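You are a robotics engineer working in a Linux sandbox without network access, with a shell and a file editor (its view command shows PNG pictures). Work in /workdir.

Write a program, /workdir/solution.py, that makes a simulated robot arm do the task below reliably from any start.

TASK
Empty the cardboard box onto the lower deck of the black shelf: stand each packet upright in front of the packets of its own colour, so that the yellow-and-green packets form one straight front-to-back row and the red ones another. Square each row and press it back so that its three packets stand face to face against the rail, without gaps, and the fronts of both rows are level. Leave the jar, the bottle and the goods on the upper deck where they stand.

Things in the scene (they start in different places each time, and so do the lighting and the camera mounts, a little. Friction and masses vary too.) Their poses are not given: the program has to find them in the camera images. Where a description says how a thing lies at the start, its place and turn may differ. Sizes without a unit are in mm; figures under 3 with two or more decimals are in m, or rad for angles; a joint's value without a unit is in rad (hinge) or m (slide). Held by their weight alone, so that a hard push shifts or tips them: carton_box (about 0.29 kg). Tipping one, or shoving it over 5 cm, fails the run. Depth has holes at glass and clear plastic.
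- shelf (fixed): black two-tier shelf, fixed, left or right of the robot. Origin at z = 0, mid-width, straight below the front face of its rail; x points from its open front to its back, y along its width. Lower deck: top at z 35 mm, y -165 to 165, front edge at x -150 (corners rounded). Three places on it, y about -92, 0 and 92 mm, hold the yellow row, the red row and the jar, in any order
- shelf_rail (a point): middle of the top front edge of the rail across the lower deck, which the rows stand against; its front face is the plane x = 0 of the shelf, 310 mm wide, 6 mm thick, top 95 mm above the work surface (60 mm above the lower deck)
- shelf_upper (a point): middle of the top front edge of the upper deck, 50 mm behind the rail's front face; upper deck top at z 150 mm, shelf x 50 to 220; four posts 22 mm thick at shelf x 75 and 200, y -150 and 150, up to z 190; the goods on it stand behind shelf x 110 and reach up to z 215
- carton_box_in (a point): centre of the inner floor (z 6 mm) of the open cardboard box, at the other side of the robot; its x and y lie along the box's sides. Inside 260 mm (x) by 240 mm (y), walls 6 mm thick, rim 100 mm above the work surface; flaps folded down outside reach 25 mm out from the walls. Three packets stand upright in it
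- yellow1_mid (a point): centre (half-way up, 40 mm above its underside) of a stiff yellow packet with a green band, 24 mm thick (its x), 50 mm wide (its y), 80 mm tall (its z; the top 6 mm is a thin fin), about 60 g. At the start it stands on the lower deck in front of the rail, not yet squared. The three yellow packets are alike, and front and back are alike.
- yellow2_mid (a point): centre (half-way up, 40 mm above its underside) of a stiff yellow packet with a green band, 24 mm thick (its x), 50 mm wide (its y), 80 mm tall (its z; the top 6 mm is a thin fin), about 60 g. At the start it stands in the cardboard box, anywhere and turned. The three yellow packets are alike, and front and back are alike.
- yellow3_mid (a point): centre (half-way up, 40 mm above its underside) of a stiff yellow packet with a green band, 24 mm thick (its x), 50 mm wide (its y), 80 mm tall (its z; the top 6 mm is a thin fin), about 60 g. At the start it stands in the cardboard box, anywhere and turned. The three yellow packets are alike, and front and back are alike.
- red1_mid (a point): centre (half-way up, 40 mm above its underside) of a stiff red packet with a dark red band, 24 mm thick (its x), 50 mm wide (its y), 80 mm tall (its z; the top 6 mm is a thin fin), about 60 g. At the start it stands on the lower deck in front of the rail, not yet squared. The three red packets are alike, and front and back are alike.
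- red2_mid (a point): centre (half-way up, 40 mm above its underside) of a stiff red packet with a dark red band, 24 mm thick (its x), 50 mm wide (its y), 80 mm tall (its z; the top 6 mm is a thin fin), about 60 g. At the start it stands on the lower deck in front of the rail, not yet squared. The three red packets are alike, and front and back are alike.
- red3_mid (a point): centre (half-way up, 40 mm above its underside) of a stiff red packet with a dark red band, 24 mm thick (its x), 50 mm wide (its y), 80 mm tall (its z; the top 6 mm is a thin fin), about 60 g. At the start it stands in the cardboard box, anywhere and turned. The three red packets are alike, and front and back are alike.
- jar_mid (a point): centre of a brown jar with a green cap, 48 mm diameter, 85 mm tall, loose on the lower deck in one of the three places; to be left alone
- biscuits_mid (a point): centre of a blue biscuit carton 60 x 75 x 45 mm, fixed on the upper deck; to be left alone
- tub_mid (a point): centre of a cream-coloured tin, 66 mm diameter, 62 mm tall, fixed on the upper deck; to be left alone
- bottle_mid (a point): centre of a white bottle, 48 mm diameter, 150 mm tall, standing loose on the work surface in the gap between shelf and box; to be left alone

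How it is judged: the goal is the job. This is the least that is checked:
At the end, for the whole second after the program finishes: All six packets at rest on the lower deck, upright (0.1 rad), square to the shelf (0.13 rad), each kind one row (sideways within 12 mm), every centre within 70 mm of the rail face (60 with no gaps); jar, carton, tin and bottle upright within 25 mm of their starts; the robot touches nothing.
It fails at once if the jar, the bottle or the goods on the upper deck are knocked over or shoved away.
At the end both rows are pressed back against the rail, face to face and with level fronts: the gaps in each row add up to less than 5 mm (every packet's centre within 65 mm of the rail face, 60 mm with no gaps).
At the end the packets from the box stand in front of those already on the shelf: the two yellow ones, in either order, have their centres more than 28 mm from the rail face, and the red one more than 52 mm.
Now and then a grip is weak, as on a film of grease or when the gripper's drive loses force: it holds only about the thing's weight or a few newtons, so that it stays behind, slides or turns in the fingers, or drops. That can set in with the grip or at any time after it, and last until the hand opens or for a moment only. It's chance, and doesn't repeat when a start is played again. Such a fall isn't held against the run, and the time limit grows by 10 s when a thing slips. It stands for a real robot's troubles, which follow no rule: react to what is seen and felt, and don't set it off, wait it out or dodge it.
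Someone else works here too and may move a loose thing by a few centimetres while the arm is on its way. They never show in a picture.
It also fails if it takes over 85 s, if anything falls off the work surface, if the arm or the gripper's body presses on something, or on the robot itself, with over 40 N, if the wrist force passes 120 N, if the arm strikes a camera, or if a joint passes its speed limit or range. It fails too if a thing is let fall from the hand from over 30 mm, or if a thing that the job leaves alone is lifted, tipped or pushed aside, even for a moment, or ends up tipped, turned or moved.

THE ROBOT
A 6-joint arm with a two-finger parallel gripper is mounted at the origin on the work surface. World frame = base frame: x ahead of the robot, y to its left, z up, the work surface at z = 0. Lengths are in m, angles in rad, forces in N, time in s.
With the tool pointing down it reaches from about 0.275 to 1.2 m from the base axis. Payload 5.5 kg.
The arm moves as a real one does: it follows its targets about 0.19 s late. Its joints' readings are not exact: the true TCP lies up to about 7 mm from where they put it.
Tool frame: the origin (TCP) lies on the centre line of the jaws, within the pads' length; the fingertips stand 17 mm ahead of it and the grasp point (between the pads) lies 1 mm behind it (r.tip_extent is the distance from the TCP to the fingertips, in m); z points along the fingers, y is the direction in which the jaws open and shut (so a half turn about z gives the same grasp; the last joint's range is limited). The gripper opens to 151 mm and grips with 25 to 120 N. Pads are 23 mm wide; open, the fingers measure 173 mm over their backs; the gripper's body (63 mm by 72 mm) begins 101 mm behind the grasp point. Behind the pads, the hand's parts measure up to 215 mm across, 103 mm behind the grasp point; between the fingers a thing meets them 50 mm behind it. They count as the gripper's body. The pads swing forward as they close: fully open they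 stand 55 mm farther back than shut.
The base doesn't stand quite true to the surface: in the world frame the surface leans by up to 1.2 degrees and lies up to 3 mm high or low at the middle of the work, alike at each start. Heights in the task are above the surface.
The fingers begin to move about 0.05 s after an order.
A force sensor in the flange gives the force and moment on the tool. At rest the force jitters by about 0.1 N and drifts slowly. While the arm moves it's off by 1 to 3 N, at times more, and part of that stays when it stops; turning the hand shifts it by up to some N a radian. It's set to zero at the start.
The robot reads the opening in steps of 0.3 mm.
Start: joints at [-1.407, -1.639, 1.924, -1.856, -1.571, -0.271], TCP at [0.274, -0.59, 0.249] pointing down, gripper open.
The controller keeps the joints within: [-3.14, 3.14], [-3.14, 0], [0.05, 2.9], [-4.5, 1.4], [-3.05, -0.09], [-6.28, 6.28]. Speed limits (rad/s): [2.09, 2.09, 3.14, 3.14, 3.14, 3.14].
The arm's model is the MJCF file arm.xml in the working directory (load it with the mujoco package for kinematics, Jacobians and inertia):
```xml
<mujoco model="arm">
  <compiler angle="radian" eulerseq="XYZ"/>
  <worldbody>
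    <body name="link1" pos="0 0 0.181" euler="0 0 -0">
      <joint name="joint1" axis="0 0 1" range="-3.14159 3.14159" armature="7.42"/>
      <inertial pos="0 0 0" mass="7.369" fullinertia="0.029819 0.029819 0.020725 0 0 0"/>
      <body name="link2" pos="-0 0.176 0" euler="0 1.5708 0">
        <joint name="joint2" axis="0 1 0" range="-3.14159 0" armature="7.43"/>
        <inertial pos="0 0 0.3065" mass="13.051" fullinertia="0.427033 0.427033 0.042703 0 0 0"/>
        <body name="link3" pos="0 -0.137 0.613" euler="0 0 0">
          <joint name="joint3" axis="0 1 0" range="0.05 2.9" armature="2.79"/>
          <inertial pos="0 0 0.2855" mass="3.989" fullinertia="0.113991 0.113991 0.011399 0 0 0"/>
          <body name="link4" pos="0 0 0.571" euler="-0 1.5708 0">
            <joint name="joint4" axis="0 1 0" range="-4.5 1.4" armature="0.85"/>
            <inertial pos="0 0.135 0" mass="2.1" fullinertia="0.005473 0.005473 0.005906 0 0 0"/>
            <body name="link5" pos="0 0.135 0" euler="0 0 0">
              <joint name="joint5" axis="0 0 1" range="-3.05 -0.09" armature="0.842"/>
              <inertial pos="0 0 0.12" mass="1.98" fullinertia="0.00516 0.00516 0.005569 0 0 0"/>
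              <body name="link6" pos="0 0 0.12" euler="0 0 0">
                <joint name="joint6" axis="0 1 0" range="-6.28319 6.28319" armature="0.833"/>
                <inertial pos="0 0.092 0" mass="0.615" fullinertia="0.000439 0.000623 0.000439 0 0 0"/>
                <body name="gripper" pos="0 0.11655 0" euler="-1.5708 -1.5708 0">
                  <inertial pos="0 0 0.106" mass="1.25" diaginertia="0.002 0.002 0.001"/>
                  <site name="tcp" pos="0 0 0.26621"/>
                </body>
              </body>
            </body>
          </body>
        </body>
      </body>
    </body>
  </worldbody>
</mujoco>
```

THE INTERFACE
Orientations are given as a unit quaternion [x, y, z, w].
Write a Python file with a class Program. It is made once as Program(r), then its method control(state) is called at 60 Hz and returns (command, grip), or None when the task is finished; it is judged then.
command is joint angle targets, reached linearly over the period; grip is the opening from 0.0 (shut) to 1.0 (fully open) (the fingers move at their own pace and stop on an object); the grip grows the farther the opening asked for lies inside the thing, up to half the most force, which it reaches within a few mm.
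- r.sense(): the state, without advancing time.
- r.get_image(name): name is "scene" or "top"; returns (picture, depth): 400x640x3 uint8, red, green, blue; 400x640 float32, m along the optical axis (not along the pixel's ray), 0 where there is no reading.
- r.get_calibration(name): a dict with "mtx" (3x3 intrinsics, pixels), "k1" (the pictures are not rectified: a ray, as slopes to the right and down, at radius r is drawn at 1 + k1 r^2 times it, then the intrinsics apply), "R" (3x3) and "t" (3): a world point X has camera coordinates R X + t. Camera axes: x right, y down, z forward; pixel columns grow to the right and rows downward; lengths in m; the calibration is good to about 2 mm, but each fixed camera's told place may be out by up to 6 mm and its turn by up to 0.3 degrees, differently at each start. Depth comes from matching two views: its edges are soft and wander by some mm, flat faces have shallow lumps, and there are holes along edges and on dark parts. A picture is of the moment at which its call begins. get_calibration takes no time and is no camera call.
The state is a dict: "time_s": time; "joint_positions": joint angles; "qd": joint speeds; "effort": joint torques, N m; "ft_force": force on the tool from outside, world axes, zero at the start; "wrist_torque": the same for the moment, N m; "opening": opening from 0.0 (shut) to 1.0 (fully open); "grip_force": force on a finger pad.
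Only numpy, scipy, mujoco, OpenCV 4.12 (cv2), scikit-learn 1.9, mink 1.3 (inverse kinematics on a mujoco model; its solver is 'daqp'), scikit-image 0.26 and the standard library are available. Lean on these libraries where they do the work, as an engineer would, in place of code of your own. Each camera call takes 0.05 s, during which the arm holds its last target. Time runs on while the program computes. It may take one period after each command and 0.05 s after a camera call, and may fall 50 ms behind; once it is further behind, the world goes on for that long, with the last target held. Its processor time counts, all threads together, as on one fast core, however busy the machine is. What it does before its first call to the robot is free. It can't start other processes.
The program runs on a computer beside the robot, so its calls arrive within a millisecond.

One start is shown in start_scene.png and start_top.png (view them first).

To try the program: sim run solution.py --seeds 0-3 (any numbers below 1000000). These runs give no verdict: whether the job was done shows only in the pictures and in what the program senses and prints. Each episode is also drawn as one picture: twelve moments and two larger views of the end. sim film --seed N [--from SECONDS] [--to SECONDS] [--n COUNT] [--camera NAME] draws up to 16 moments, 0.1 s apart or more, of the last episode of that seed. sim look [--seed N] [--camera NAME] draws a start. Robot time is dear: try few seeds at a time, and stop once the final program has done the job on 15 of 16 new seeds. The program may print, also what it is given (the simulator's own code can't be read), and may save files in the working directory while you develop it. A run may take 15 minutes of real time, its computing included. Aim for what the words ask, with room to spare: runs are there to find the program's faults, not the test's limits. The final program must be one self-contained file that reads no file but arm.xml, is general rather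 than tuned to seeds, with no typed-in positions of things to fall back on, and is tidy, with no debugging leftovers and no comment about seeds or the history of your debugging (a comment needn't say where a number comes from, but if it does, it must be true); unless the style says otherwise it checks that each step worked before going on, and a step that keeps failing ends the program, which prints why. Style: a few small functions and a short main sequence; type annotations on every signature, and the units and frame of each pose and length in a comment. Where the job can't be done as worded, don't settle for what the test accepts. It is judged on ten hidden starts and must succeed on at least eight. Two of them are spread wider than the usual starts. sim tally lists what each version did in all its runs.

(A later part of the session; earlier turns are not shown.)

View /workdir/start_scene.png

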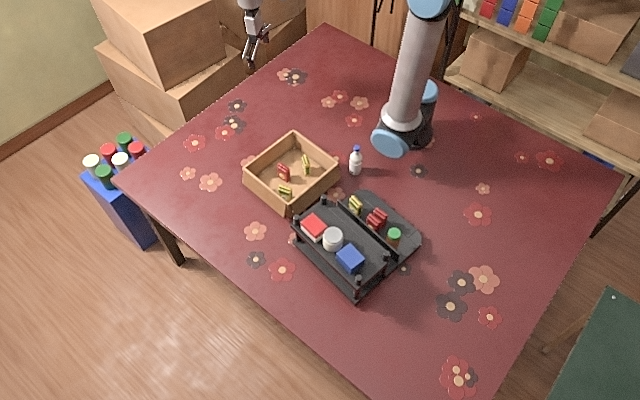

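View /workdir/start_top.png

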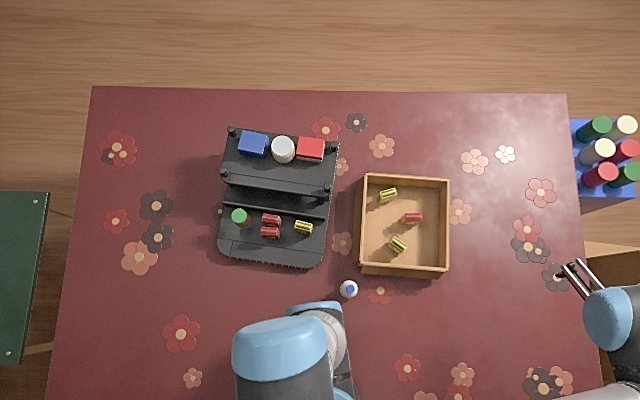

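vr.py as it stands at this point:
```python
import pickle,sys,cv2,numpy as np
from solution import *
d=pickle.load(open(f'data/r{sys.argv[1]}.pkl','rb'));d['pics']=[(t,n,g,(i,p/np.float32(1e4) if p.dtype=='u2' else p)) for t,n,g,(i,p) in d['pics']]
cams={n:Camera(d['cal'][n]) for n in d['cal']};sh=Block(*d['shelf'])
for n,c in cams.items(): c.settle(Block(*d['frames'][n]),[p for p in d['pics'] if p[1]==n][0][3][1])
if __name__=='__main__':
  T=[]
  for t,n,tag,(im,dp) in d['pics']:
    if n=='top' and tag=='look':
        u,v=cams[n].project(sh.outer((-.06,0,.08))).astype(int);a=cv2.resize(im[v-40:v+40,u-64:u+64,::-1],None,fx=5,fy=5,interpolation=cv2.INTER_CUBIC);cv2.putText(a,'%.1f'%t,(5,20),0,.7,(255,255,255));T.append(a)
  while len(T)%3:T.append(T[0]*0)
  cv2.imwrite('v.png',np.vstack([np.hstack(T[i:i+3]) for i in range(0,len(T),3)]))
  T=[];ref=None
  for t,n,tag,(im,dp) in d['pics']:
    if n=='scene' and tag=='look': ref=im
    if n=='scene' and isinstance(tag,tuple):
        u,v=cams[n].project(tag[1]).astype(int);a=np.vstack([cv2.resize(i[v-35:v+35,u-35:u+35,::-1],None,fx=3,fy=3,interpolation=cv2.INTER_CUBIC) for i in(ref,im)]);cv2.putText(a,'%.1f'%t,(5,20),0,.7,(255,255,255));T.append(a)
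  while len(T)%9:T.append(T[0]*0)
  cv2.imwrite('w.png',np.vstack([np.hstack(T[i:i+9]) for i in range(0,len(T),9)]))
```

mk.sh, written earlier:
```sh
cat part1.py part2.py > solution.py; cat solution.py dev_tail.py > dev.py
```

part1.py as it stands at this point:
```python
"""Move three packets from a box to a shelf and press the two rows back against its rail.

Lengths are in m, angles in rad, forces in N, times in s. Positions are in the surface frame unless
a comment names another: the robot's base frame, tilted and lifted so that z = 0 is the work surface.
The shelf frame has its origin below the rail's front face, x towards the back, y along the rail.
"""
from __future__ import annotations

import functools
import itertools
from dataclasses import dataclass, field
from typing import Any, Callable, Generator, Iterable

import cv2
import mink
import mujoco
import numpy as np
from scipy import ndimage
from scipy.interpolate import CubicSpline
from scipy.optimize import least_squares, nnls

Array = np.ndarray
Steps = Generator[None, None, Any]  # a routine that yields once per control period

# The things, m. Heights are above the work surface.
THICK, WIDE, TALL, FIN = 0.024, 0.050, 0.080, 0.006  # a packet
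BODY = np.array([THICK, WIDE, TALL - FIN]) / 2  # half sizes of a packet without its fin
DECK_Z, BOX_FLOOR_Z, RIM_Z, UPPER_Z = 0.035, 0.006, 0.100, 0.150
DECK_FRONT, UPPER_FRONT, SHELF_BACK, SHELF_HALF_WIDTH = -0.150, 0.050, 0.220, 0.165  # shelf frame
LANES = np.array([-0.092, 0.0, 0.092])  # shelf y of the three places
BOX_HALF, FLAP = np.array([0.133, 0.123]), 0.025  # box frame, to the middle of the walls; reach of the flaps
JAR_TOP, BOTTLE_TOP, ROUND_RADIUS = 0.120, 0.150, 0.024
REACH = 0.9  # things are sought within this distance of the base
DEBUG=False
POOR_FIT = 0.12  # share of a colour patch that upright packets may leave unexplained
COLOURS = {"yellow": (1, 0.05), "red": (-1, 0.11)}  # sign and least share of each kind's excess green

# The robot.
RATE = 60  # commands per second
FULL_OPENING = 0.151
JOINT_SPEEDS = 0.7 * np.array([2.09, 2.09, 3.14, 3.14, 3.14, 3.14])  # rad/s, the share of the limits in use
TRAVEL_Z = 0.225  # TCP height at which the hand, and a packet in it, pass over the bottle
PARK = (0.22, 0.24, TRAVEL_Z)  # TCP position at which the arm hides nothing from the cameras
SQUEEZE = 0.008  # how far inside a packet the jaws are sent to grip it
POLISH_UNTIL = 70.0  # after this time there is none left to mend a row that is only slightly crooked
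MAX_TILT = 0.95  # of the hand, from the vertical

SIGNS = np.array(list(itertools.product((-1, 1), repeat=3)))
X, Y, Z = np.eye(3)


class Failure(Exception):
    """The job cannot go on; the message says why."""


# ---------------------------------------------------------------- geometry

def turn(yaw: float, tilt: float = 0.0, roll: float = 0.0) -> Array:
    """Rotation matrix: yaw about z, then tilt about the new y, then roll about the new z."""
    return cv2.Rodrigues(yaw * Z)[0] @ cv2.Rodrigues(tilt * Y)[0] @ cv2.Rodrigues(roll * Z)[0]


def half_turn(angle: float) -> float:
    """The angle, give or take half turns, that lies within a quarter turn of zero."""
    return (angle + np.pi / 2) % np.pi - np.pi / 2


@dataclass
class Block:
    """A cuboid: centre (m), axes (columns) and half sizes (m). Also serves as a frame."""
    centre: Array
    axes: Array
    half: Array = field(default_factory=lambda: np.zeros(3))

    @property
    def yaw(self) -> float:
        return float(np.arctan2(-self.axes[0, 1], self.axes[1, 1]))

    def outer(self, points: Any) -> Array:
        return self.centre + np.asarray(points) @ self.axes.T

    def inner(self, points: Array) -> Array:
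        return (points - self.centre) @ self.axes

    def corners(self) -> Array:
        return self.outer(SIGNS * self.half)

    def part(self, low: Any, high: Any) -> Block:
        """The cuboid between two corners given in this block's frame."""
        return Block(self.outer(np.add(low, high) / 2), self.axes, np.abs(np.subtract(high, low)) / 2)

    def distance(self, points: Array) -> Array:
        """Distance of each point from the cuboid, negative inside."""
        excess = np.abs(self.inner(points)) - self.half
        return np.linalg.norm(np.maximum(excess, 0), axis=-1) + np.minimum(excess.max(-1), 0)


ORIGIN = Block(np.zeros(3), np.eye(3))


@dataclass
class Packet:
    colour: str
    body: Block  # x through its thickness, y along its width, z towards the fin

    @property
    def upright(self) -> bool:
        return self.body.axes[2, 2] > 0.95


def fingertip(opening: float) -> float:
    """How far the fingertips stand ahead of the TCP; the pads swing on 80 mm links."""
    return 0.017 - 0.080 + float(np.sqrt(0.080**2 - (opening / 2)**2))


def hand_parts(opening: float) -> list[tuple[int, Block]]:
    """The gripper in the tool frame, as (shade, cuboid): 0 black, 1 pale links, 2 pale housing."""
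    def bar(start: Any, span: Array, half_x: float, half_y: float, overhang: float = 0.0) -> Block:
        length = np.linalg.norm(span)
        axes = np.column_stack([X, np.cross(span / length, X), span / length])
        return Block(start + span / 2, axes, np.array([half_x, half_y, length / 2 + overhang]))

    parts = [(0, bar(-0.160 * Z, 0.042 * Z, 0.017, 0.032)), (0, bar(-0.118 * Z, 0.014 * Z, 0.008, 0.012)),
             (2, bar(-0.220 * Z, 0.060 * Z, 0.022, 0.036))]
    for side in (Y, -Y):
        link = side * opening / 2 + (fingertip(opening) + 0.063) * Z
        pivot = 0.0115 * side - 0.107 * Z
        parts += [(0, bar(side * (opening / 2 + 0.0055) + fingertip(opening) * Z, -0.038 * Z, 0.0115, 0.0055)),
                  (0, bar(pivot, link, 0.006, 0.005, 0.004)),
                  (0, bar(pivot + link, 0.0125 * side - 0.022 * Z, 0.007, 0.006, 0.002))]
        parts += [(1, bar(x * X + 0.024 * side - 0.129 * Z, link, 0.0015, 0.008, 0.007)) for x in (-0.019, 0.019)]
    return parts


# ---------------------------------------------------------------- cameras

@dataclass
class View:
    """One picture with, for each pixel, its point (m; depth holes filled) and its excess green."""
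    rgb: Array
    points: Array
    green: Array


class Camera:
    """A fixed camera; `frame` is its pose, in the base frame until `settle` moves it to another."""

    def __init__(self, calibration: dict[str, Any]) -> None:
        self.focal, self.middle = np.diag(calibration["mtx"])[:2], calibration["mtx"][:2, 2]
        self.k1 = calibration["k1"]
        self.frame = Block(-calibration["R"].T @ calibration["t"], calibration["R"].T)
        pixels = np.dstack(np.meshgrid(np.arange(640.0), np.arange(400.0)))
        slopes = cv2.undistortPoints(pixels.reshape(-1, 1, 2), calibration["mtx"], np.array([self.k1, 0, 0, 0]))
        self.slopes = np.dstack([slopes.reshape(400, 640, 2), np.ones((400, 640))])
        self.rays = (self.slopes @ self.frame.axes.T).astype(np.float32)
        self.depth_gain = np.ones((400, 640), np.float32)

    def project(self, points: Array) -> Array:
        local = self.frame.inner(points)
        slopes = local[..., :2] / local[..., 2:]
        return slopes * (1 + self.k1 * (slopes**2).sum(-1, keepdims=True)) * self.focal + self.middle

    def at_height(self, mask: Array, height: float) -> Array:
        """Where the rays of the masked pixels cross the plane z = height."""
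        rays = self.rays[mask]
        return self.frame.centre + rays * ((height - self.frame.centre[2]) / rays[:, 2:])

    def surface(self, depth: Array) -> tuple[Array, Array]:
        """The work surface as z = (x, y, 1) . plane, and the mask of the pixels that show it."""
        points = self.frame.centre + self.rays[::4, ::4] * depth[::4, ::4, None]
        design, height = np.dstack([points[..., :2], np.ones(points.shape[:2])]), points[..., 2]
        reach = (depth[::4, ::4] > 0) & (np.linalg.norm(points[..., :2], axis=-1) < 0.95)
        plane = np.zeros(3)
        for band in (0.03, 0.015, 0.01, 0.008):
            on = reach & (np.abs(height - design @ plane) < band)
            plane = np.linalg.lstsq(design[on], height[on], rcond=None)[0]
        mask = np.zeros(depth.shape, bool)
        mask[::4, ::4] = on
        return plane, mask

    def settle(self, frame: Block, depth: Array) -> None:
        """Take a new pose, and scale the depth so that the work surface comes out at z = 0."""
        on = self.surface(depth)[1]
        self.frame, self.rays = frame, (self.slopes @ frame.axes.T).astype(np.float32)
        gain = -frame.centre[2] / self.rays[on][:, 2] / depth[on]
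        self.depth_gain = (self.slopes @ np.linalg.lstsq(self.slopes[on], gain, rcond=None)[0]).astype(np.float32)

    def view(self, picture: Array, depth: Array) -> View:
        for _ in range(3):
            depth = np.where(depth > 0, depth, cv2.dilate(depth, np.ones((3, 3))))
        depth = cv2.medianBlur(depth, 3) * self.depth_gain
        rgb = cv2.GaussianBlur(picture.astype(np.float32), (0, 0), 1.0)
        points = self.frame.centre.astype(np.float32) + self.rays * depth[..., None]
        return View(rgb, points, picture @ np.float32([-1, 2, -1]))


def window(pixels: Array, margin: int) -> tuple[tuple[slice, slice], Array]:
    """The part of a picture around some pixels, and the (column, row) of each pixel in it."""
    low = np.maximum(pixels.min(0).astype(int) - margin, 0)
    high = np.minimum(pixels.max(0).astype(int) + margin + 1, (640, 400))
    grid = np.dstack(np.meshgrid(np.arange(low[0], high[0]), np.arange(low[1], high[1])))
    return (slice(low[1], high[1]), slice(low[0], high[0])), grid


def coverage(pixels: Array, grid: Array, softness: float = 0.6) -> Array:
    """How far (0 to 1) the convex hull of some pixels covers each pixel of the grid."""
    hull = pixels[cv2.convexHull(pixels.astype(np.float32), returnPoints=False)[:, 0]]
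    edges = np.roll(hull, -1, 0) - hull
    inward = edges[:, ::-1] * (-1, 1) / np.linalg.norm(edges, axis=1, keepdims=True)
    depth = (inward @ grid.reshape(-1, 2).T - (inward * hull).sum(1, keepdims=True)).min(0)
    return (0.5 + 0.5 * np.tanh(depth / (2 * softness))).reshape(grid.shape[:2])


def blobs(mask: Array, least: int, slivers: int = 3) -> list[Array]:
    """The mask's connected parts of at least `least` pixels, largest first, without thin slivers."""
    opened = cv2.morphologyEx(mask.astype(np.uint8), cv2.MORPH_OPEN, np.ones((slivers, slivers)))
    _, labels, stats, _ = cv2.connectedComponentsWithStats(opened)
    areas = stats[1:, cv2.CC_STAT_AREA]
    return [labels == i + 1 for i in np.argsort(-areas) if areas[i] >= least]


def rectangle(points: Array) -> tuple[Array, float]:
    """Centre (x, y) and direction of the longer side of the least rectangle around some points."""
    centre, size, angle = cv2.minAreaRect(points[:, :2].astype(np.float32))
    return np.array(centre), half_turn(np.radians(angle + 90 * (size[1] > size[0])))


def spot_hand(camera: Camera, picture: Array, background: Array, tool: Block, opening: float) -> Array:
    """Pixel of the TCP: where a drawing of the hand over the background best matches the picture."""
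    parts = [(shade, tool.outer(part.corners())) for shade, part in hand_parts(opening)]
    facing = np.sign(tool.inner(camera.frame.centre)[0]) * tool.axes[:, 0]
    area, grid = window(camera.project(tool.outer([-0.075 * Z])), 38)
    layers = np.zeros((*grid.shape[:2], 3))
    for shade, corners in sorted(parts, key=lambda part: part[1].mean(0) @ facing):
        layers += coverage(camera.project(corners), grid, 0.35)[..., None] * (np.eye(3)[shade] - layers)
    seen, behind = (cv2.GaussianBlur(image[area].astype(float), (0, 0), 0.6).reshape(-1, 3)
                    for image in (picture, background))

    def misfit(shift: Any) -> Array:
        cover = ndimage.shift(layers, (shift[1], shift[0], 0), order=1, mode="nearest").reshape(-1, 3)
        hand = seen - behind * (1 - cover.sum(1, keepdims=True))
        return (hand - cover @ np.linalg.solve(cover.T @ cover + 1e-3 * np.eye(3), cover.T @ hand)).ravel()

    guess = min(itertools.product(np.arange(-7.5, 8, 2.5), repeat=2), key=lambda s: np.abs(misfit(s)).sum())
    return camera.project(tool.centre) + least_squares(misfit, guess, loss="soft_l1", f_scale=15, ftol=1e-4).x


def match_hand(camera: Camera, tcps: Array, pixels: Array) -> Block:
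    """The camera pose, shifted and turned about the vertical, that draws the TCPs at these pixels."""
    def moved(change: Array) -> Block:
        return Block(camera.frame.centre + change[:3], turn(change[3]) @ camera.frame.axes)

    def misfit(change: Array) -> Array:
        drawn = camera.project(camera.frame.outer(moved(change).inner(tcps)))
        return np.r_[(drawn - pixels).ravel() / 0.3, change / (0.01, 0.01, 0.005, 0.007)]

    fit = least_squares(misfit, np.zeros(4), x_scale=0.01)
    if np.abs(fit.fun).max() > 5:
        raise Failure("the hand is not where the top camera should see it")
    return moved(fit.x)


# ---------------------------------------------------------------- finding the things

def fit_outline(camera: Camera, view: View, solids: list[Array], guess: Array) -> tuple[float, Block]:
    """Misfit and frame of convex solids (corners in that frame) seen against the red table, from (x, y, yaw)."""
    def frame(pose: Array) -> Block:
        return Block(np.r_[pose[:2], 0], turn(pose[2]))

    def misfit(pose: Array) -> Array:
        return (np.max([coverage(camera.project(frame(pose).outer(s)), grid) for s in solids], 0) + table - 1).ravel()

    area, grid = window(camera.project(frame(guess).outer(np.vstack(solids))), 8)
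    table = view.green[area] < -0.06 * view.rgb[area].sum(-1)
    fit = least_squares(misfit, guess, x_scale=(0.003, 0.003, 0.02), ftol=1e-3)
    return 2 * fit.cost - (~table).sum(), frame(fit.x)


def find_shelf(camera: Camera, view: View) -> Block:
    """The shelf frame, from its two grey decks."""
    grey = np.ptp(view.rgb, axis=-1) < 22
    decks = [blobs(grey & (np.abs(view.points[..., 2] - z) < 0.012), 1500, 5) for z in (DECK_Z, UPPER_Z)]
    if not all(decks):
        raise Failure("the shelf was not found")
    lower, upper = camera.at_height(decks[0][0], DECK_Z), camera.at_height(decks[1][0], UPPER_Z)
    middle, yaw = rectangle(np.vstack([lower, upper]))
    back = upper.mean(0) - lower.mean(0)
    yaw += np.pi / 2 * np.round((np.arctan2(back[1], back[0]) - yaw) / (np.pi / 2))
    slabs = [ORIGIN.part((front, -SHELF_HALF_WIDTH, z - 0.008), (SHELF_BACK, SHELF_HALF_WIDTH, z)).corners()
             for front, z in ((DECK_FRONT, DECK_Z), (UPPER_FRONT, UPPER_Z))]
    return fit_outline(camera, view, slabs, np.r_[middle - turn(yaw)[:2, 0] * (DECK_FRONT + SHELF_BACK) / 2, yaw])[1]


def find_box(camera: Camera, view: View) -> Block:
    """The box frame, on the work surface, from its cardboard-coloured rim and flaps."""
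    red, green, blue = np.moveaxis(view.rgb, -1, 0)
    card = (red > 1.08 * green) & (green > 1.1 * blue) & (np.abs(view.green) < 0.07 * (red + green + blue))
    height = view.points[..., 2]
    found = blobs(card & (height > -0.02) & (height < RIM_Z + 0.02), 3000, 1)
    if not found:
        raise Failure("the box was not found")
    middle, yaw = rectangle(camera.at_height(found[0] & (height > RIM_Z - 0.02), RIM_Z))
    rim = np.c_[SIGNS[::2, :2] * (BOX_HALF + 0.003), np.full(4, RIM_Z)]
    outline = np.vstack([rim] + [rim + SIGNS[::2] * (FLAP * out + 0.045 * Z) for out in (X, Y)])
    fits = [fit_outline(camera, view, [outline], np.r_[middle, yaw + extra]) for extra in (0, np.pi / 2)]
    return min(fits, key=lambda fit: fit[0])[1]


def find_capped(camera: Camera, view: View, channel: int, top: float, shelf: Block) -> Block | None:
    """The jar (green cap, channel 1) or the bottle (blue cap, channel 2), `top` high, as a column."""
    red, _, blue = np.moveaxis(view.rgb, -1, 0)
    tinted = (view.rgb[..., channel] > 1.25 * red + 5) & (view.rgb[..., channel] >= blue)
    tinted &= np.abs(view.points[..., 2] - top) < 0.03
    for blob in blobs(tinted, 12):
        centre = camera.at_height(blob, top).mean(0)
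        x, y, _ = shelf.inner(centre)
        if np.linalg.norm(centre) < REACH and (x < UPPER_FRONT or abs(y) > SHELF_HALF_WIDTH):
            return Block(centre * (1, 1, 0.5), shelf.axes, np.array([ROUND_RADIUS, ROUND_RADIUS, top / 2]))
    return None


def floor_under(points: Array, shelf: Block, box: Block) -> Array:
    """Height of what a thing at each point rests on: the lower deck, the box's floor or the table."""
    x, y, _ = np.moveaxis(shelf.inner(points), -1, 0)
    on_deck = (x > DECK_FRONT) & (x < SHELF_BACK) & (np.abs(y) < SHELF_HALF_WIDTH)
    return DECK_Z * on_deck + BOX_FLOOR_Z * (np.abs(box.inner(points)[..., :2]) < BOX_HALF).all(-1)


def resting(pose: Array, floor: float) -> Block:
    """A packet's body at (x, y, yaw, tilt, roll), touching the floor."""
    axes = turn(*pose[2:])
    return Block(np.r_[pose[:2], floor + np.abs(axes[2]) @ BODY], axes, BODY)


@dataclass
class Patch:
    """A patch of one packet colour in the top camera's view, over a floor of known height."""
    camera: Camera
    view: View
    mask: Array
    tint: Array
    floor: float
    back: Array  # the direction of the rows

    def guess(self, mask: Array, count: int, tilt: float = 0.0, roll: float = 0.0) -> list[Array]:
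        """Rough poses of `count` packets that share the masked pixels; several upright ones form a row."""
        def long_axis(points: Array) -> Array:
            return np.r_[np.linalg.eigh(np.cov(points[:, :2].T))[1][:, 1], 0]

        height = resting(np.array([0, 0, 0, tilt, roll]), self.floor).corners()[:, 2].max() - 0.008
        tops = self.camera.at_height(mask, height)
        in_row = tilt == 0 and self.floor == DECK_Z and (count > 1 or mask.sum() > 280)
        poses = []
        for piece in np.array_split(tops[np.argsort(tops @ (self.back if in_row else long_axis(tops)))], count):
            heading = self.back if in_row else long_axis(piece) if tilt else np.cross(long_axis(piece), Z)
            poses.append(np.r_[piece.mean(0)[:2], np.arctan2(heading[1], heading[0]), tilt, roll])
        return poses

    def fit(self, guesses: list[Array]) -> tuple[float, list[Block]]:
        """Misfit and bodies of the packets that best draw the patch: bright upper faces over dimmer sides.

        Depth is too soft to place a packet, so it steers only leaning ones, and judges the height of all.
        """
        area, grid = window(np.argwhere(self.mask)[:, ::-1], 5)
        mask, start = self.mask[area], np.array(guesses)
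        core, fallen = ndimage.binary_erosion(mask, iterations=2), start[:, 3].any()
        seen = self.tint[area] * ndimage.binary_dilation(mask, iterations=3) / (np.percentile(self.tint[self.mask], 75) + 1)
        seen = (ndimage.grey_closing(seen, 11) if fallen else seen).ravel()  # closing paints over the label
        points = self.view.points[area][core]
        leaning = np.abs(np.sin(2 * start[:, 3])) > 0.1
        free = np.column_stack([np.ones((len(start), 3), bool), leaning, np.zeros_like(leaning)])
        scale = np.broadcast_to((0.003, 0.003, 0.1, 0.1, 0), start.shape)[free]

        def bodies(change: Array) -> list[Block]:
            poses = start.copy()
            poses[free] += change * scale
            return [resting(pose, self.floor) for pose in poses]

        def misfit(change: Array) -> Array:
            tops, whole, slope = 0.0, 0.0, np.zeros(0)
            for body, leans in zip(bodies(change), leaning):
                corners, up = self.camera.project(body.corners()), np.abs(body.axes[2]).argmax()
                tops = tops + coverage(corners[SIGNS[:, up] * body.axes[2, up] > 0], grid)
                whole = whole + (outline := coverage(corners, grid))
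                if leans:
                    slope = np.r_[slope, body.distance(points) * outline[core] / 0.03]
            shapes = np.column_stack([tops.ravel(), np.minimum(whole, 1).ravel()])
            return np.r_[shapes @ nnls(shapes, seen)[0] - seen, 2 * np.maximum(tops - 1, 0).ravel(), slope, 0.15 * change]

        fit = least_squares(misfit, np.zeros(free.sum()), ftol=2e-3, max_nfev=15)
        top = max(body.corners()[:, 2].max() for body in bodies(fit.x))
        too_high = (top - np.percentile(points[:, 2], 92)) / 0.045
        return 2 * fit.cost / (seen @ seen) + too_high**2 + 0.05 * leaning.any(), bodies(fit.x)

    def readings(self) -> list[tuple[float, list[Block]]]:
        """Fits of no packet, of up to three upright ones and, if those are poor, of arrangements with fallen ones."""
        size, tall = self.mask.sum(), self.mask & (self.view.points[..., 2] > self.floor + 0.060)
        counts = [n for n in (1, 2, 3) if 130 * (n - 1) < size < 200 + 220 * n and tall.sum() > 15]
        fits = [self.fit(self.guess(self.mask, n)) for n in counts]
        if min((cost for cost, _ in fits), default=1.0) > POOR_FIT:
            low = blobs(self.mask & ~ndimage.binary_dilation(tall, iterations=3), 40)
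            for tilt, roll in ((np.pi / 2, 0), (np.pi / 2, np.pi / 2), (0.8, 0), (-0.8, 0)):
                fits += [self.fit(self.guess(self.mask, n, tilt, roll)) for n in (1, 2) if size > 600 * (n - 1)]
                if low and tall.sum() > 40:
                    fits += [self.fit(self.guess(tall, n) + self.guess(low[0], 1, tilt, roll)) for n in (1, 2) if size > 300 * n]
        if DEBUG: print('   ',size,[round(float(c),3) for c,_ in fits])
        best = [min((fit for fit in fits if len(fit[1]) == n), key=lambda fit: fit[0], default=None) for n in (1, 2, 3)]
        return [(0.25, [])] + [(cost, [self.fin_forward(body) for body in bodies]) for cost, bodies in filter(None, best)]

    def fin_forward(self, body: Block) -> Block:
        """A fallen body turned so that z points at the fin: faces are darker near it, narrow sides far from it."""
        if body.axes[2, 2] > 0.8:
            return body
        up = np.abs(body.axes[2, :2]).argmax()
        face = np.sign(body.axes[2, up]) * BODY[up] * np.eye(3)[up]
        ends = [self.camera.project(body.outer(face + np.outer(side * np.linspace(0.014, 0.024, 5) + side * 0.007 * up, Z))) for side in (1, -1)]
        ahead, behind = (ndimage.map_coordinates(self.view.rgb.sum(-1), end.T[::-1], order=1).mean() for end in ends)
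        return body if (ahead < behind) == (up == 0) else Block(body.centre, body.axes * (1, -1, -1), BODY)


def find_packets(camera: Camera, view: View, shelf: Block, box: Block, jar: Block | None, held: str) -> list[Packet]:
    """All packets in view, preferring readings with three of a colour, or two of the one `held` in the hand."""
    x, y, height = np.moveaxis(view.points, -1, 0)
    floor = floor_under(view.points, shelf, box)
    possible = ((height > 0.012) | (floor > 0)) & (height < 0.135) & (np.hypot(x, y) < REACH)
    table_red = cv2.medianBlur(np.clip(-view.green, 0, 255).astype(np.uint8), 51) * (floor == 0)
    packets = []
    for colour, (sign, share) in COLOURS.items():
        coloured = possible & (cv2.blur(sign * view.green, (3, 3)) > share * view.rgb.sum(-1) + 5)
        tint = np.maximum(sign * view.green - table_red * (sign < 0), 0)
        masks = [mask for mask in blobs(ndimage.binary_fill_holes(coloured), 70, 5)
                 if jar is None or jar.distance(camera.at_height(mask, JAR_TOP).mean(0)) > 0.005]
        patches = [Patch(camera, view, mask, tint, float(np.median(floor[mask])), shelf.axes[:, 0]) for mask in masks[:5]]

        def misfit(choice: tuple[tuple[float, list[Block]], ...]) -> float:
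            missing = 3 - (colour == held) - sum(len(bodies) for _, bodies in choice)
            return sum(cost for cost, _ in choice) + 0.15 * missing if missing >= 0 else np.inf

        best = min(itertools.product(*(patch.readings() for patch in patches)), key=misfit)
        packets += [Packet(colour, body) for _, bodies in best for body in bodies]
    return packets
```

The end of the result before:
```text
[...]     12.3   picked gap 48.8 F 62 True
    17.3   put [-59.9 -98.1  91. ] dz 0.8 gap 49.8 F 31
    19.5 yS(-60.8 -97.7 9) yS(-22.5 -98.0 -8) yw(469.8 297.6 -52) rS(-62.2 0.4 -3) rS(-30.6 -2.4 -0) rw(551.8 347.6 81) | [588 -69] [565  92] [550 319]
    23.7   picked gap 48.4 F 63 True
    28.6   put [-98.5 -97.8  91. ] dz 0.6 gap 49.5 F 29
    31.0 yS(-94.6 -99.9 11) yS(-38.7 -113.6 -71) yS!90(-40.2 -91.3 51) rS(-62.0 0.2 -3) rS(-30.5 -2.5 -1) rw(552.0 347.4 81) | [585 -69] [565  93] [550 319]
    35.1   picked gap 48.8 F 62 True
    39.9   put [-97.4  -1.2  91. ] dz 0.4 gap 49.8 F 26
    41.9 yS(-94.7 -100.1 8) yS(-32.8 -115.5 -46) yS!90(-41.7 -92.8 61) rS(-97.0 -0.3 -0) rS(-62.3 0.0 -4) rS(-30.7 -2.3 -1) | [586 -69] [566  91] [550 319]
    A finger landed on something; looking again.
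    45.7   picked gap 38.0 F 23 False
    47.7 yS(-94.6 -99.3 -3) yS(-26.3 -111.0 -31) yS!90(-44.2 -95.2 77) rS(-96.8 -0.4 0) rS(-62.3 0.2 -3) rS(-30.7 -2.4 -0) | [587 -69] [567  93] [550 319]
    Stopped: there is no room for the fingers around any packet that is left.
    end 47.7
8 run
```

```bash
cd /workdir; ls data; export OMP_NUM_THREADS=1; python tf.py r647:3 r230:1 r473:2 r568:2; python vr.py 230; cp v.png x.png;  python tf.py r647:3 r230:1 r473:2 r568:2 >/dev/null
```

View /workdir/v.png

View /workdir/x.png

```text
ex1.pkl
g0.pkl
g1.pkl
g2.pkl
g3.pkl
g4.pkl
g5.pkl
g6.pkl
g7.pkl
h1.pkl
r072.pkl
r211.pkl
r230.pkl
r289.pkl
r387.pkl
r441.pkl
r467.pkl
r473.pkl
r568.pkl
r647.pkl
r717.pkl
r973.pkl
rf072.pkl
rf289.pkl
rf441.pkl
rf467.pkl
    804 [0.042]
    947 [1.528, 1.303, 0.21, 0.109, 0.745, 0.525, 0.327, 0.114, 0.507, 0.215, 0.31, 0.404, 0.488, 0.251, 0.457, 0.192]
r647 50.3 0.90s y(-96.3 -95.1 1|0 35) y(-62.1 -94.1 -2|0 35) y(-27.8 -93.3 -5|0 35) r(-85.1 115.0 66|0 35) r(-32.1 103.7 34|0 35) r(-76.1 83.9 5|90 35)
    856 [0.35, 2.199, 1.922, 0.477, 0.424, 1.039, 0.821, 0.533, 0.363, 0.601, 0.323, 0.42, 0.877, 0.953, 0.351, 0.929, 0.311]
    154 [0.041, 0.287]
    496 [0.026, 0.105]
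    134 [0.033, 0.223]
r230 21.2 0.97s y(-37.6 0.6 -9|36 35) y(-24.3 78.3 -76|29 35) y(-43.5 583.7 22|0 6) r(-59.6 -87.4 1|0 35) r(-26.8 -91.0 -5|0 35) r(0.0 515.6 80|0 6)
    908 [1.522, 1.421, 0.156, 0.106, 0.691, 0.511, 0.25, 0.067, 0.437, 0.193, 0.207, 0.454, 0.412, 0.198, 0.74, 0.292]
    615 [0.241, 0.031]
r473 44.1 0.81s y(-81.0 109.7 75|0 35) y(-31.4 98.8 21|0 35) y(-72.4 86.3 41|90 35) r(-99.2 -1.4 4|0 35) r(-67.0 -4.2 2|0 35) r(-30.8 -2.6 4|0 35)
    871 [1.571, 1.465, 0.232, 0.121, 0.711, 0.591, 0.25, 0.083, 0.549, 0.297, 0.777, 0.128, 0.422, 0.172, 0.256, 0.2]
    458 [0.026, 0.055]
    166 [0.065, 0.157]
r568 31.0 0.85s y(-94.6 -99.9 11|0 35) y(-38.7 -113.6 -71|0 35) y(-40.2 -91.3 51|90 35) r(-62.0 0.2 -3|0 35) r(-30.5 -2.5 -1|0 35) r(-94.1 499.8 86|0 6)
```

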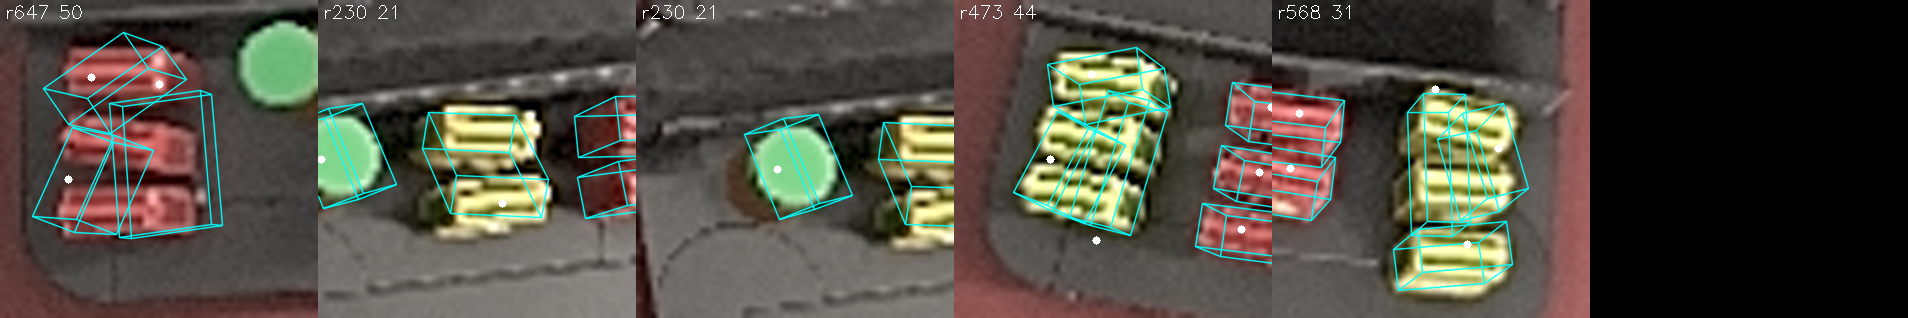

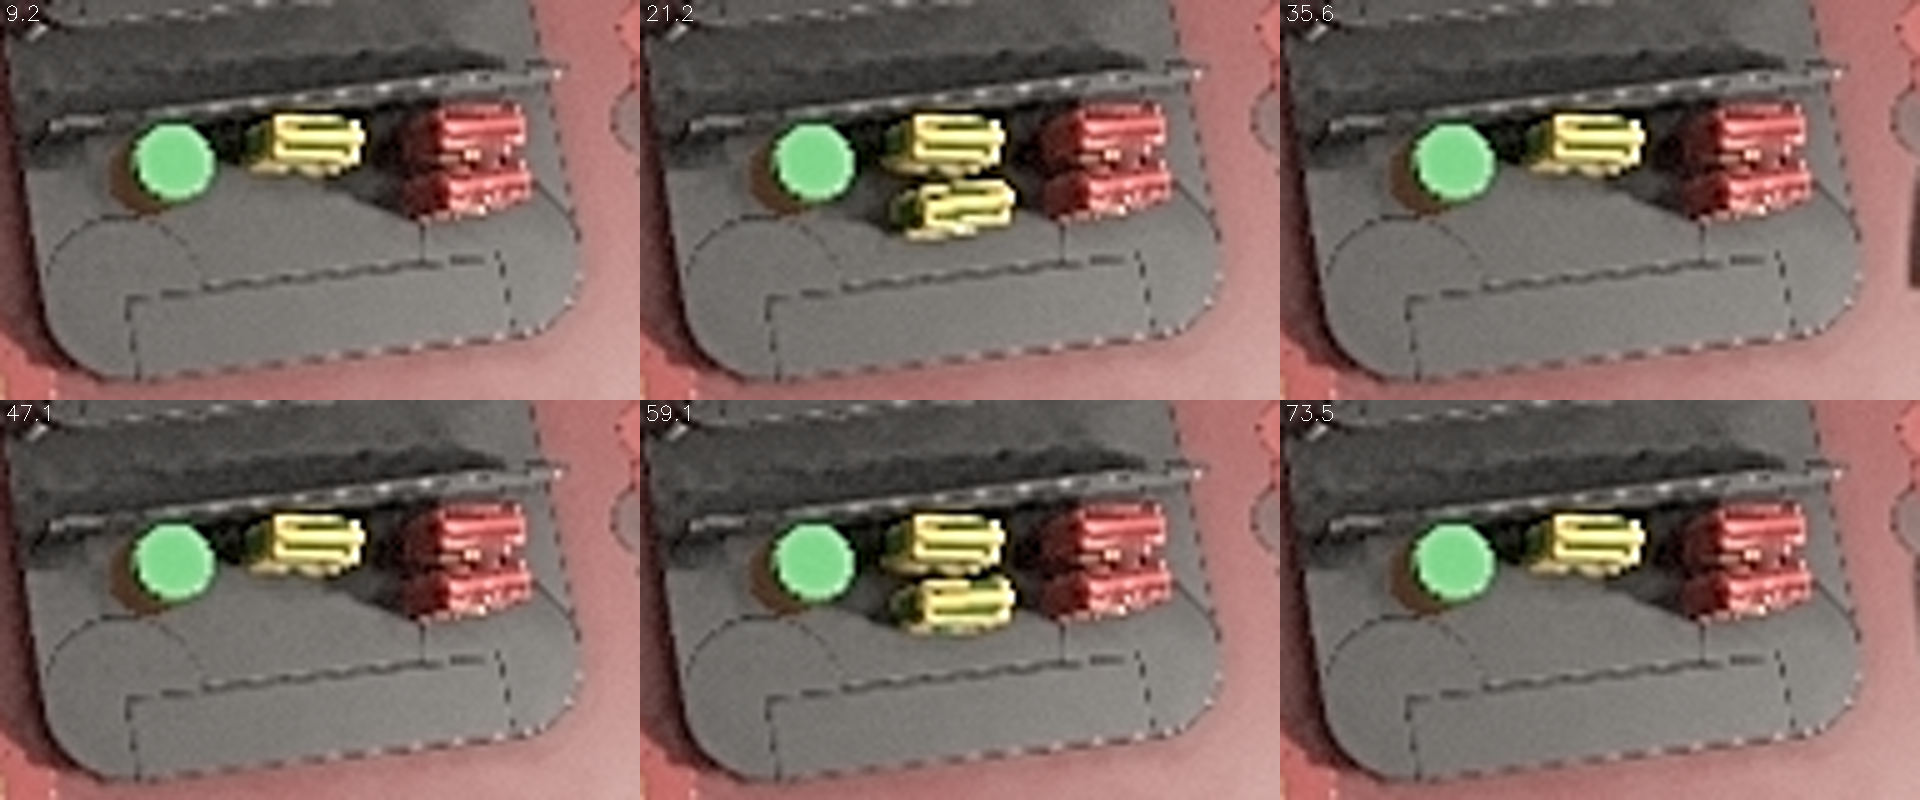

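```bash
cd /workdir; python - <<'E'
s=open('part1.py').read()
s=s.replace('''counts = [n for n in (1, 2, 3) if 130 * (n - 1) < size < 200 + 220 * n and tall.sum() > 15]''','''counts = [n for n in (1, 2, 3) if size > 150 * (n - 1) and tall.sum() > 15]''')
s=s.replace("+ 0.05 * leaning.any()","+ 0.04 * fallen + 0.05 * leaning.any()")
s=s.replace('''        masks = [mask for mask in blobs(ndimage.binary_fill_holes(coloured), 70, 5)
                 if jar is None or jar.distance(camera.at_height(mask, JAR_TOP).mean(0)) > 0.005]
''','''        masks = blobs(ndimage.binary_fill_holes(coloured), 70, 5)
''').replace('''    table_red =''','''    if jar is not None:
        off_cap = np.linalg.norm(camera.at_height(possible, JAR_TOP)[:, :2] - jar.centre[:2], axis=1) > ROUND_RADIUS + 0.010
        possible[possible] = off_cap
    table_red =''').replace("return [(0.25, [])]","return [(0.3, [])]")
open('part1.py','w').write(s)
E
sh mk.sh; export OMP_NUM_THREADS=1; python tf.py r647 r230 r473 r568 r717 r973 r211 r072 r289 r467 r387 rf072 rf289 rf441 rf467 > o2.txt; python - <<'E'
import re
L=open('o2.txt').read().split('\n');buf=[]
for l in L:
    if l.startswith('   '): buf.append(l);continue
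    if not l: continue
    c=[min(eval(b[b.index('['):])) for b in buf]
    bad=l.count('(')!=6 or len(re.findall(r'\|0 ',l))!=6
    print(l[:20],'worst',max(c),len(c),l[20:] if bad else '');buf=[]
import pickle,numpy as np
np.set_printoptions(precision=1,suppress=True,linewidth=160)
g=np.array(pickle.load(open('data/r230.pkl','rb'))['log']);g[:,1:4]*=1e3
print(g[(g[:,0]>42.5)&(g[:,0]<43.9)][::3])
E
```

```bash
cd /workdir; sim film --seed 9 --from 39.5 --to 44.5 --n 12 --camera scene
```

```text
r647 30.1 0.30s y(-9 worst 0.042 3 
r647 41.9 0.25s y(-9 worst 0.042 2 
r647 46.1 0.25s y(-9 worst 0.042 2 
r647 50.3 0.25s y(-9 worst 0.042 2 
r647 54.4 0.24s y(-9 worst 0.042 2 
r647 58.5 0.24s y(-9 worst 0.042 2 
r647 62.7 0.25s y(-9 worst 0.042 2 
r647 72.0 0.25s y(-9 worst 0.056 3 
r647 81.0 0.24s y(-9 worst 0.042 2 
r647 85.3 0.24s y(-9 worst 0.042 2 
r230 9.2 0.25s y(-23 worst 0.044 5 
r230 21.2 0.27s y(-6 worst 0.06 4 
r230 35.6 0.30s y(-9 worst 0.204 5 9.3 -255.6 -24|90 0) y(-23.2 5.6 -10|0 35) y(-43.5 583.7 21|0 6) r(-59.6 -87.0 1|0 35) r(-26.8 -91.3 -5|0 35) r(0.1 515.5 80|0 6)
r230 47.1 0.31s y(-2 worst 0.123 5 
r230 59.1 0.25s y(-6 worst 0.064 4 
r230 73.5 0.28s y(-8 worst 0.188 5 6.4 -262.4 -10|90 0) y(-23.2 5.6 -10|0 35) y(-43.5 583.7 22|0 6) r(-59.6 -87.1 1|0 35) r(-26.9 -91.3 -5|0 35) r(-0.0 515.5 80|0 6)
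r473 29.2 0.20s y(-9 worst 0.035 3 
r473 39.9 0.23s y(-9 worst 0.04 2 
r473 44.1 0.24s y(-9 worst 0.035 2 
r473 48.2 0.24s y(-9 worst 0.038 2 
r473 52.5 0.24s y(-9 worst 0.038 2 
r473 56.6 0.24s y(-9 worst 0.036 2 
r473 60.8 0.23s y(-9 worst 0.037 2 
r473 70.3 0.25s y(-9 worst 0.084 3 
r473 79.5 0.23s y(-1 worst 0.041 2 
r473 83.7 0.23s y(-1 worst 0.039 2 
r568 8.7 0.34s y(-22 worst 0.061 5 
r568 19.5 0.28s y(-6 worst 0.061 4 
r568 31.0 0.25s y(-9 worst 0.065 3 
r568 41.9 0.24s y(-9 worst 0.045 2 
r568 47.7 0.24s y(-9 worst 0.044 2 
r717 9.6 0.23s y(-17 worst 0.046 5 
r717 16.8 0.22s y(-1 worst 0.047 5 
r717 27.9 0.22s y(-5 worst 0.063 4 
r717 38.7 0.20s y(-9 worst 0.054 3 
r717 49.6 0.21s y(-9 worst 0.028 2 
r717 61.4 0.17s y(-6 worst 0.028 2 
r973 9.3 0.26s y(-25 worst 0.036 5 
r973 21.2 0.26s y(-6 worst 0.035 4 
r973 32.7 0.25s y(-9 worst 0.035 3 
r973 43.0 0.26s y(-9 worst 0.023 2 
r973 58.1 0.22s y(-5 worst 0.018 2 
r211 9.4 0.27s y(-29 worst 0.025 5 
r211 20.6 0.26s y(-6 worst 0.036 4 
r211 31.4 0.22s y(-9 worst 0.029 3 
r211 42.6 0.26s y(-9 worst 0.024 2 
r211 54.1 0.24s y(-5 worst 0.031 2 
r072 9.6 0.29s y(-33 worst 0.054 5 
r072 24.4 0.36s y(-3 worst 0.175 5 3.4 -92.3 -2|0 35) y(-37.9 432.9 16|0 6) y(96.5 422.7 -69|0 6) r(-164.6 658.4 -69|90 0) r(-59.9 0.0 4|0 35) r(-22.5 -3.3 -4|0 35)
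r072 39.5 0.35s y(-2 worst 0.162 5 63.8 -45.7 23|90 0) y(-33.4 -92.2 -2|0 35) y(96.7 422.7 -68|0 6) r(-164.5 657.7 -72|90 0) r(-59.8 0.0 3|0 35) r(-22.4 -3.4 -4|0 35)
r072 46.4 0.38s y(80 worst 0.182 5 .6 442.5 -72|90 6) y(-262.9 -44.4 23|90 0) y(-33.4 -92.2 -2|0 35) r(-59.9 0.0 3|0 35) r(-22.4 -3.4 -4|0 35) r(-165.9 658.9 -68|90 0)
r289 11.0 0.30s y(-3 worst 0.047 5 
r289 21.0 0.30s y(-3 worst 0.191 5 0.9 -89.7 -1|0 35) y(78.7 666.6 38|0 6) y(19.4 643.6 -3|0 6) r(-60.7 95.7 2|0 35) r(-28.8 95.4 -3|0 35) r(-120.8 327.1 -42|90 0)
r289 30.1 0.35s y(-5 worst 0.233 5 9.5 935.8 -12|90 0) y(-30.9 -89.6 -2|0 35) y(78.7 666.6 37|0 6) r(-60.7 95.6 2|0 35) r(-28.9 95.5 -3|0 35) r(-121.0 327.4 -43|90 0)
r289 37.3 0.31s y(-5 worst 0.235 5 9.3 935.9 -13|90 0) y(-30.9 -89.7 -1|0 35) y(78.1 665.7 37|0 6) r(-60.7 95.5 2|0 35) r(-28.9 95.5 -3|0 35) r(-120.9 327.0 -43|90 0)
r467 8.0 0.31s y(-25 worst 0.037 5 
r467 15.8 0.32s y(-2 worst 0.158 5 2.5 -436.6 30|90 6) y(-25.8 89.8 -1|0 35) y(19.2 -503.2 86|0 6) r(-54.3 2.9 5|0 35) r(-23.2 4.9 7|0 35) r(91.5 -470.5 28|0 6)
r467 23.8 0.47s y(36 worst 0.264 4 .8 -467.6 72|90 6) y(-22.2 -437.5 25|90 6) y(-25.9 89.8 -1|0 35) r(-54.2 2.9 5|0 35) r(-23.2 5.1 8|0 35) r(91.3 -470.4 28|0 6)
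r467 33.8 0.51s y(37 worst 0.282 4 .8 -467.4 70|90 6) y(-21.7 -437.7 24|90 6) y(-25.8 89.8 -1|0 35) r(-54.3 2.9 5|0 35) r(-23.2 5.0 6|0 35) r(93.5 -731.5 35|90 0)
r387 8.9 0.26s y(-28 worst 0.052 5 
r387 19.6 0.25s y(-5 worst 0.05 4 
r387 30.4 0.25s y(-5 worst 0.047 3 
r387 42.4 0.24s y(-8 worst 0.028 2 
r387 55.8 0.23s y(-5 worst 0.027 2 
rf072 9.6 0.30s y(-3 worst 0.054 5 
rf072 24.4 0.35s y(- worst 0.175 5 33.4 -92.3 -2|0 35) y(-37.9 432.9 16|0 6) y(96.5 422.7 -69|0 6) r(-164.6 658.4 -69|90 0) r(-59.9 0.0 4|0 35) r(-22.5 -3.3 -4|0 35)
rf072 39.5 0.36s y(- worst 0.162 5 263.8 -45.7 23|90 0) y(-33.4 -92.2 -2|0 35) y(96.7 422.7 -68|0 6) r(-164.5 657.7 -72|90 0) r(-59.8 0.0 3|0 35) r(-22.4 -3.4 -4|0 35)
rf072 46.4 0.38s y(8 worst 0.182 5 0.6 442.5 -72|90 6) y(-262.9 -44.4 23|90 0) y(-33.4 -92.2 -2|0 35) r(-59.9 0.0 3|0 35) r(-22.4 -3.4 -4|0 35) r(-165.9 658.9 -68|90 0)
rf289 11.0 0.27s y(- worst 0.047 5 
rf289 21.0 0.30s y(- worst 0.191 5 30.9 -89.7 -1|0 35) y(78.7 666.6 38|0 6) y(19.4 643.6 -3|0 6) r(-60.7 95.7 2|0 35) r(-28.8 95.4 -3|0 35) r(-120.8 327.1 -42|90 0)
rf289 30.1 0.33s y(- worst 0.233 5 59.5 935.8 -12|90 0) y(-30.9 -89.6 -2|0 35) y(78.7 666.6 37|0 6) r(-60.7 95.6 2|0 35) r(-28.9 95.5 -3|0 35) r(-121.0 327.4 -43|90 0)
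rf289 37.3 0.30s y(- worst 0.235 5 59.3 935.9 -13|90 0) y(-30.9 -89.7 -1|0 35) y(78.1 665.7 37|0 6) r(-60.7 95.5 2|0 35) r(-28.9 95.5 -3|0 35) r(-120.9 327.0 -43|90 0)
rf441 8.1 0.22s y(-2 worst 0.053 5 
rf441 18.3 0.26s y(- worst 0.213 5 25.4 -1.1 -3|0 35) y(33.5 -761.2 -61|90 0) y(117.1 -490.3 -12|0 6) r(-59.1 -92.4 3|0 35) r(-26.1 -91.7 7|0 35) r(-0.3 -592.6 81|0 6)
rf441 26.6 0.30s y(8 worst 0.215 5 3.6 -481.0 -19|90 6) y(-25.5 -1.1 -3|0 35) y(33.7 -761.2 -61|90 0) r(-59.1 -92.4 4|0 35) r(-26.1 -91.8 7|0 35) r(-0.1 -592.7 81|0 6)
rf441 34.5 0.33s y(8 worst 0.214 5 3.6 -481.0 -19|90 6) y(-25.4 -1.2 -3|0 35) y(33.6 -761.4 -61|90 0) r(11.2 -554.7 71|90 6) r(-59.1 -92.3 3|0 35) r(-26.0 -91.8 7|0 35)
rf467 8.0 0.29s y(-2 worst 0.037 5 
rf467 15.8 0.30s y(- worst 0.158 5 22.5 -436.6 30|90 6) y(-25.8 89.8 -1|0 35) y(19.2 -503.2 86|0 6) r(-54.3 2.9 5|0 35) r(-23.2 4.9 7|0 35) r(91.5 -470.5 28|0 6)
rf467 23.8 0.44s y(3 worst 0.264 4 6.8 -467.6 72|90 6) y(-22.2 -437.5 25|90 6) y(-25.9 89.8 -1|0 35) r(-54.2 2.9 5|0 35) r(-23.2 5.1 8|0 35) r(91.3 -470.4 28|0 6)
rf467 33.8 0.49s y(3 worst 0.282 4 7.8 -467.4 70|90 6) y(-21.7 -437.7 24|90 6) y(-25.8 89.8 -1|0 35) r(-54.3 2.9 5|0 35) r(-23.2 5.0 6|0 35) r(93.5 -731.5 35|90 0)
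[[  42.5  385.7 -701.5   88.3   -0.3   -0.8   -0.8    1.7   -2.    47.7   62.2   42. ]
 [  42.6  385.7 -701.5   88.3   -0.3   -0.8   -1.4    2.8   -2.    47.7   62.2   42. ]
 [  42.6  385.7 -701.5   88.3   -0.3   -0.8   -1.5    2.5   -1.    47.7   62.2   42. ]
 [  42.7  385.7 -701.5   88.3   -0.3   -0.8   -1.4    1.9   -0.6   47.7   62.2   42. ]
 [  42.7  385.7 -701.5   88.1   -0.3   -0.8   -1.     2.1   -0.3   47.7   62.2   48.5]
 [  42.8  385.7 -701.5   87.3   -0.3   -0.8   -1.1    2.1   -0.2   48.8   40.3   48.5]
 [  42.8  385.7 -701.5   86.    -0.3   -0.8   -1.2    2.1   -0.1   48.8   38.2   48.5]
 [  42.9  385.7 -701.5   84.3   -0.3   -0.8   -0.7    2.3    0.2   48.8   38.1   48.5]
 [  42.9  385.7 -701.5   82.2   -0.3   -0.8   -1.     1.6    0.2   48.8   38.1   48.5]
 [  43.   385.7 -701.5   79.8   -0.3   -0.8   -0.5    2.2    1.    48.8   38.1   48.5]
 [  43.   385.7 -701.5   77.1   -0.3   -0.8   -0.8    2.2    0.7   48.8   38.1   48.5]
 [  43.1  385.7 -701.5   74.3   -0.3   -0.8   -1.1    2.2   -0.3   48.8   38.1   48.5]
 [  43.1  385.7 -701.5   71.3   -0.3   -0.8   -1.2    1.7   -0.6   48.8   38.1   48.5]
 [  43.2  385.7 -701.5   68.4   -0.3   -0.8   -0.9    1.6   -0.1   48.8   38.1   48.5]
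 [  43.2  385.7 -701.5   65.5   -0.3   -0.8   -1.     1.5   -0.3   48.8   38.1   48.5]
 [  43.3  385.7 -701.5   62.8   -0.3   -0.8   -0.8    2.1    0.5   48.8   38.1   48.5]
 [  43.3  385.7 -701.5   60.4   -0.3   -0.8   -1.     2.9    0.6   48.8   38.1   48.5]
 [  43.4  385.7 -701.5   58.3   -0.3   -0.8   -1.5    2.4   -0.2   48.8   38.1   48.5]
 [  43.4  385.7 -701.5   56.6   -0.3   -0.8   -1.3    2.2    0.3   48.8   38.1   48.5]
 [  43.5  385.7 -701.5   55.3   -0.3   -0.8   -2.     2.4   -0.2   48.8   38.1   48.5]
 [  43.5  385.7 -701.4   67.1   -0.3   -0.8   -3.2    7.8   27.9   48.8   40.1   48.5]
 [  43.6  385.7 -701.4   62.1   -0.3   -0.8   -0.7    2.5   15.4   48.8   38.9   48.5]
 [  43.6  385.7 -701.4   62.1   -0.3   -0.8   -1.5    2.4   -0.8   48.8   37.7   64. ]
 [  43.7  385.7 -701.4   62.1   -0.3   -0.8   -0.9    2.1    1.1   52.6    0.    64. ]
 [  43.7  385.7 -701.4   62.1   -0.3   -0.8   -1.6    2.2    0.4   60.3    0.    64. ]
 [  43.8  385.7 -701.4   63.4   -0.3   -0.8   -1.1    1.9    0.5   63.8    0.    64. ]
 [  43.8  385.7 -701.4   70.2   -0.3   -0.8   -1.     1.8    0.5   64.1    0.    64. ]
 [  43.9  385.7 -701.4   82.2   -0.3   -0.8   -1.1    2.2   -0.5   64.1    0.    64. ]]
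```

```text
picture: /workdir/pics/part_0_9.png
```

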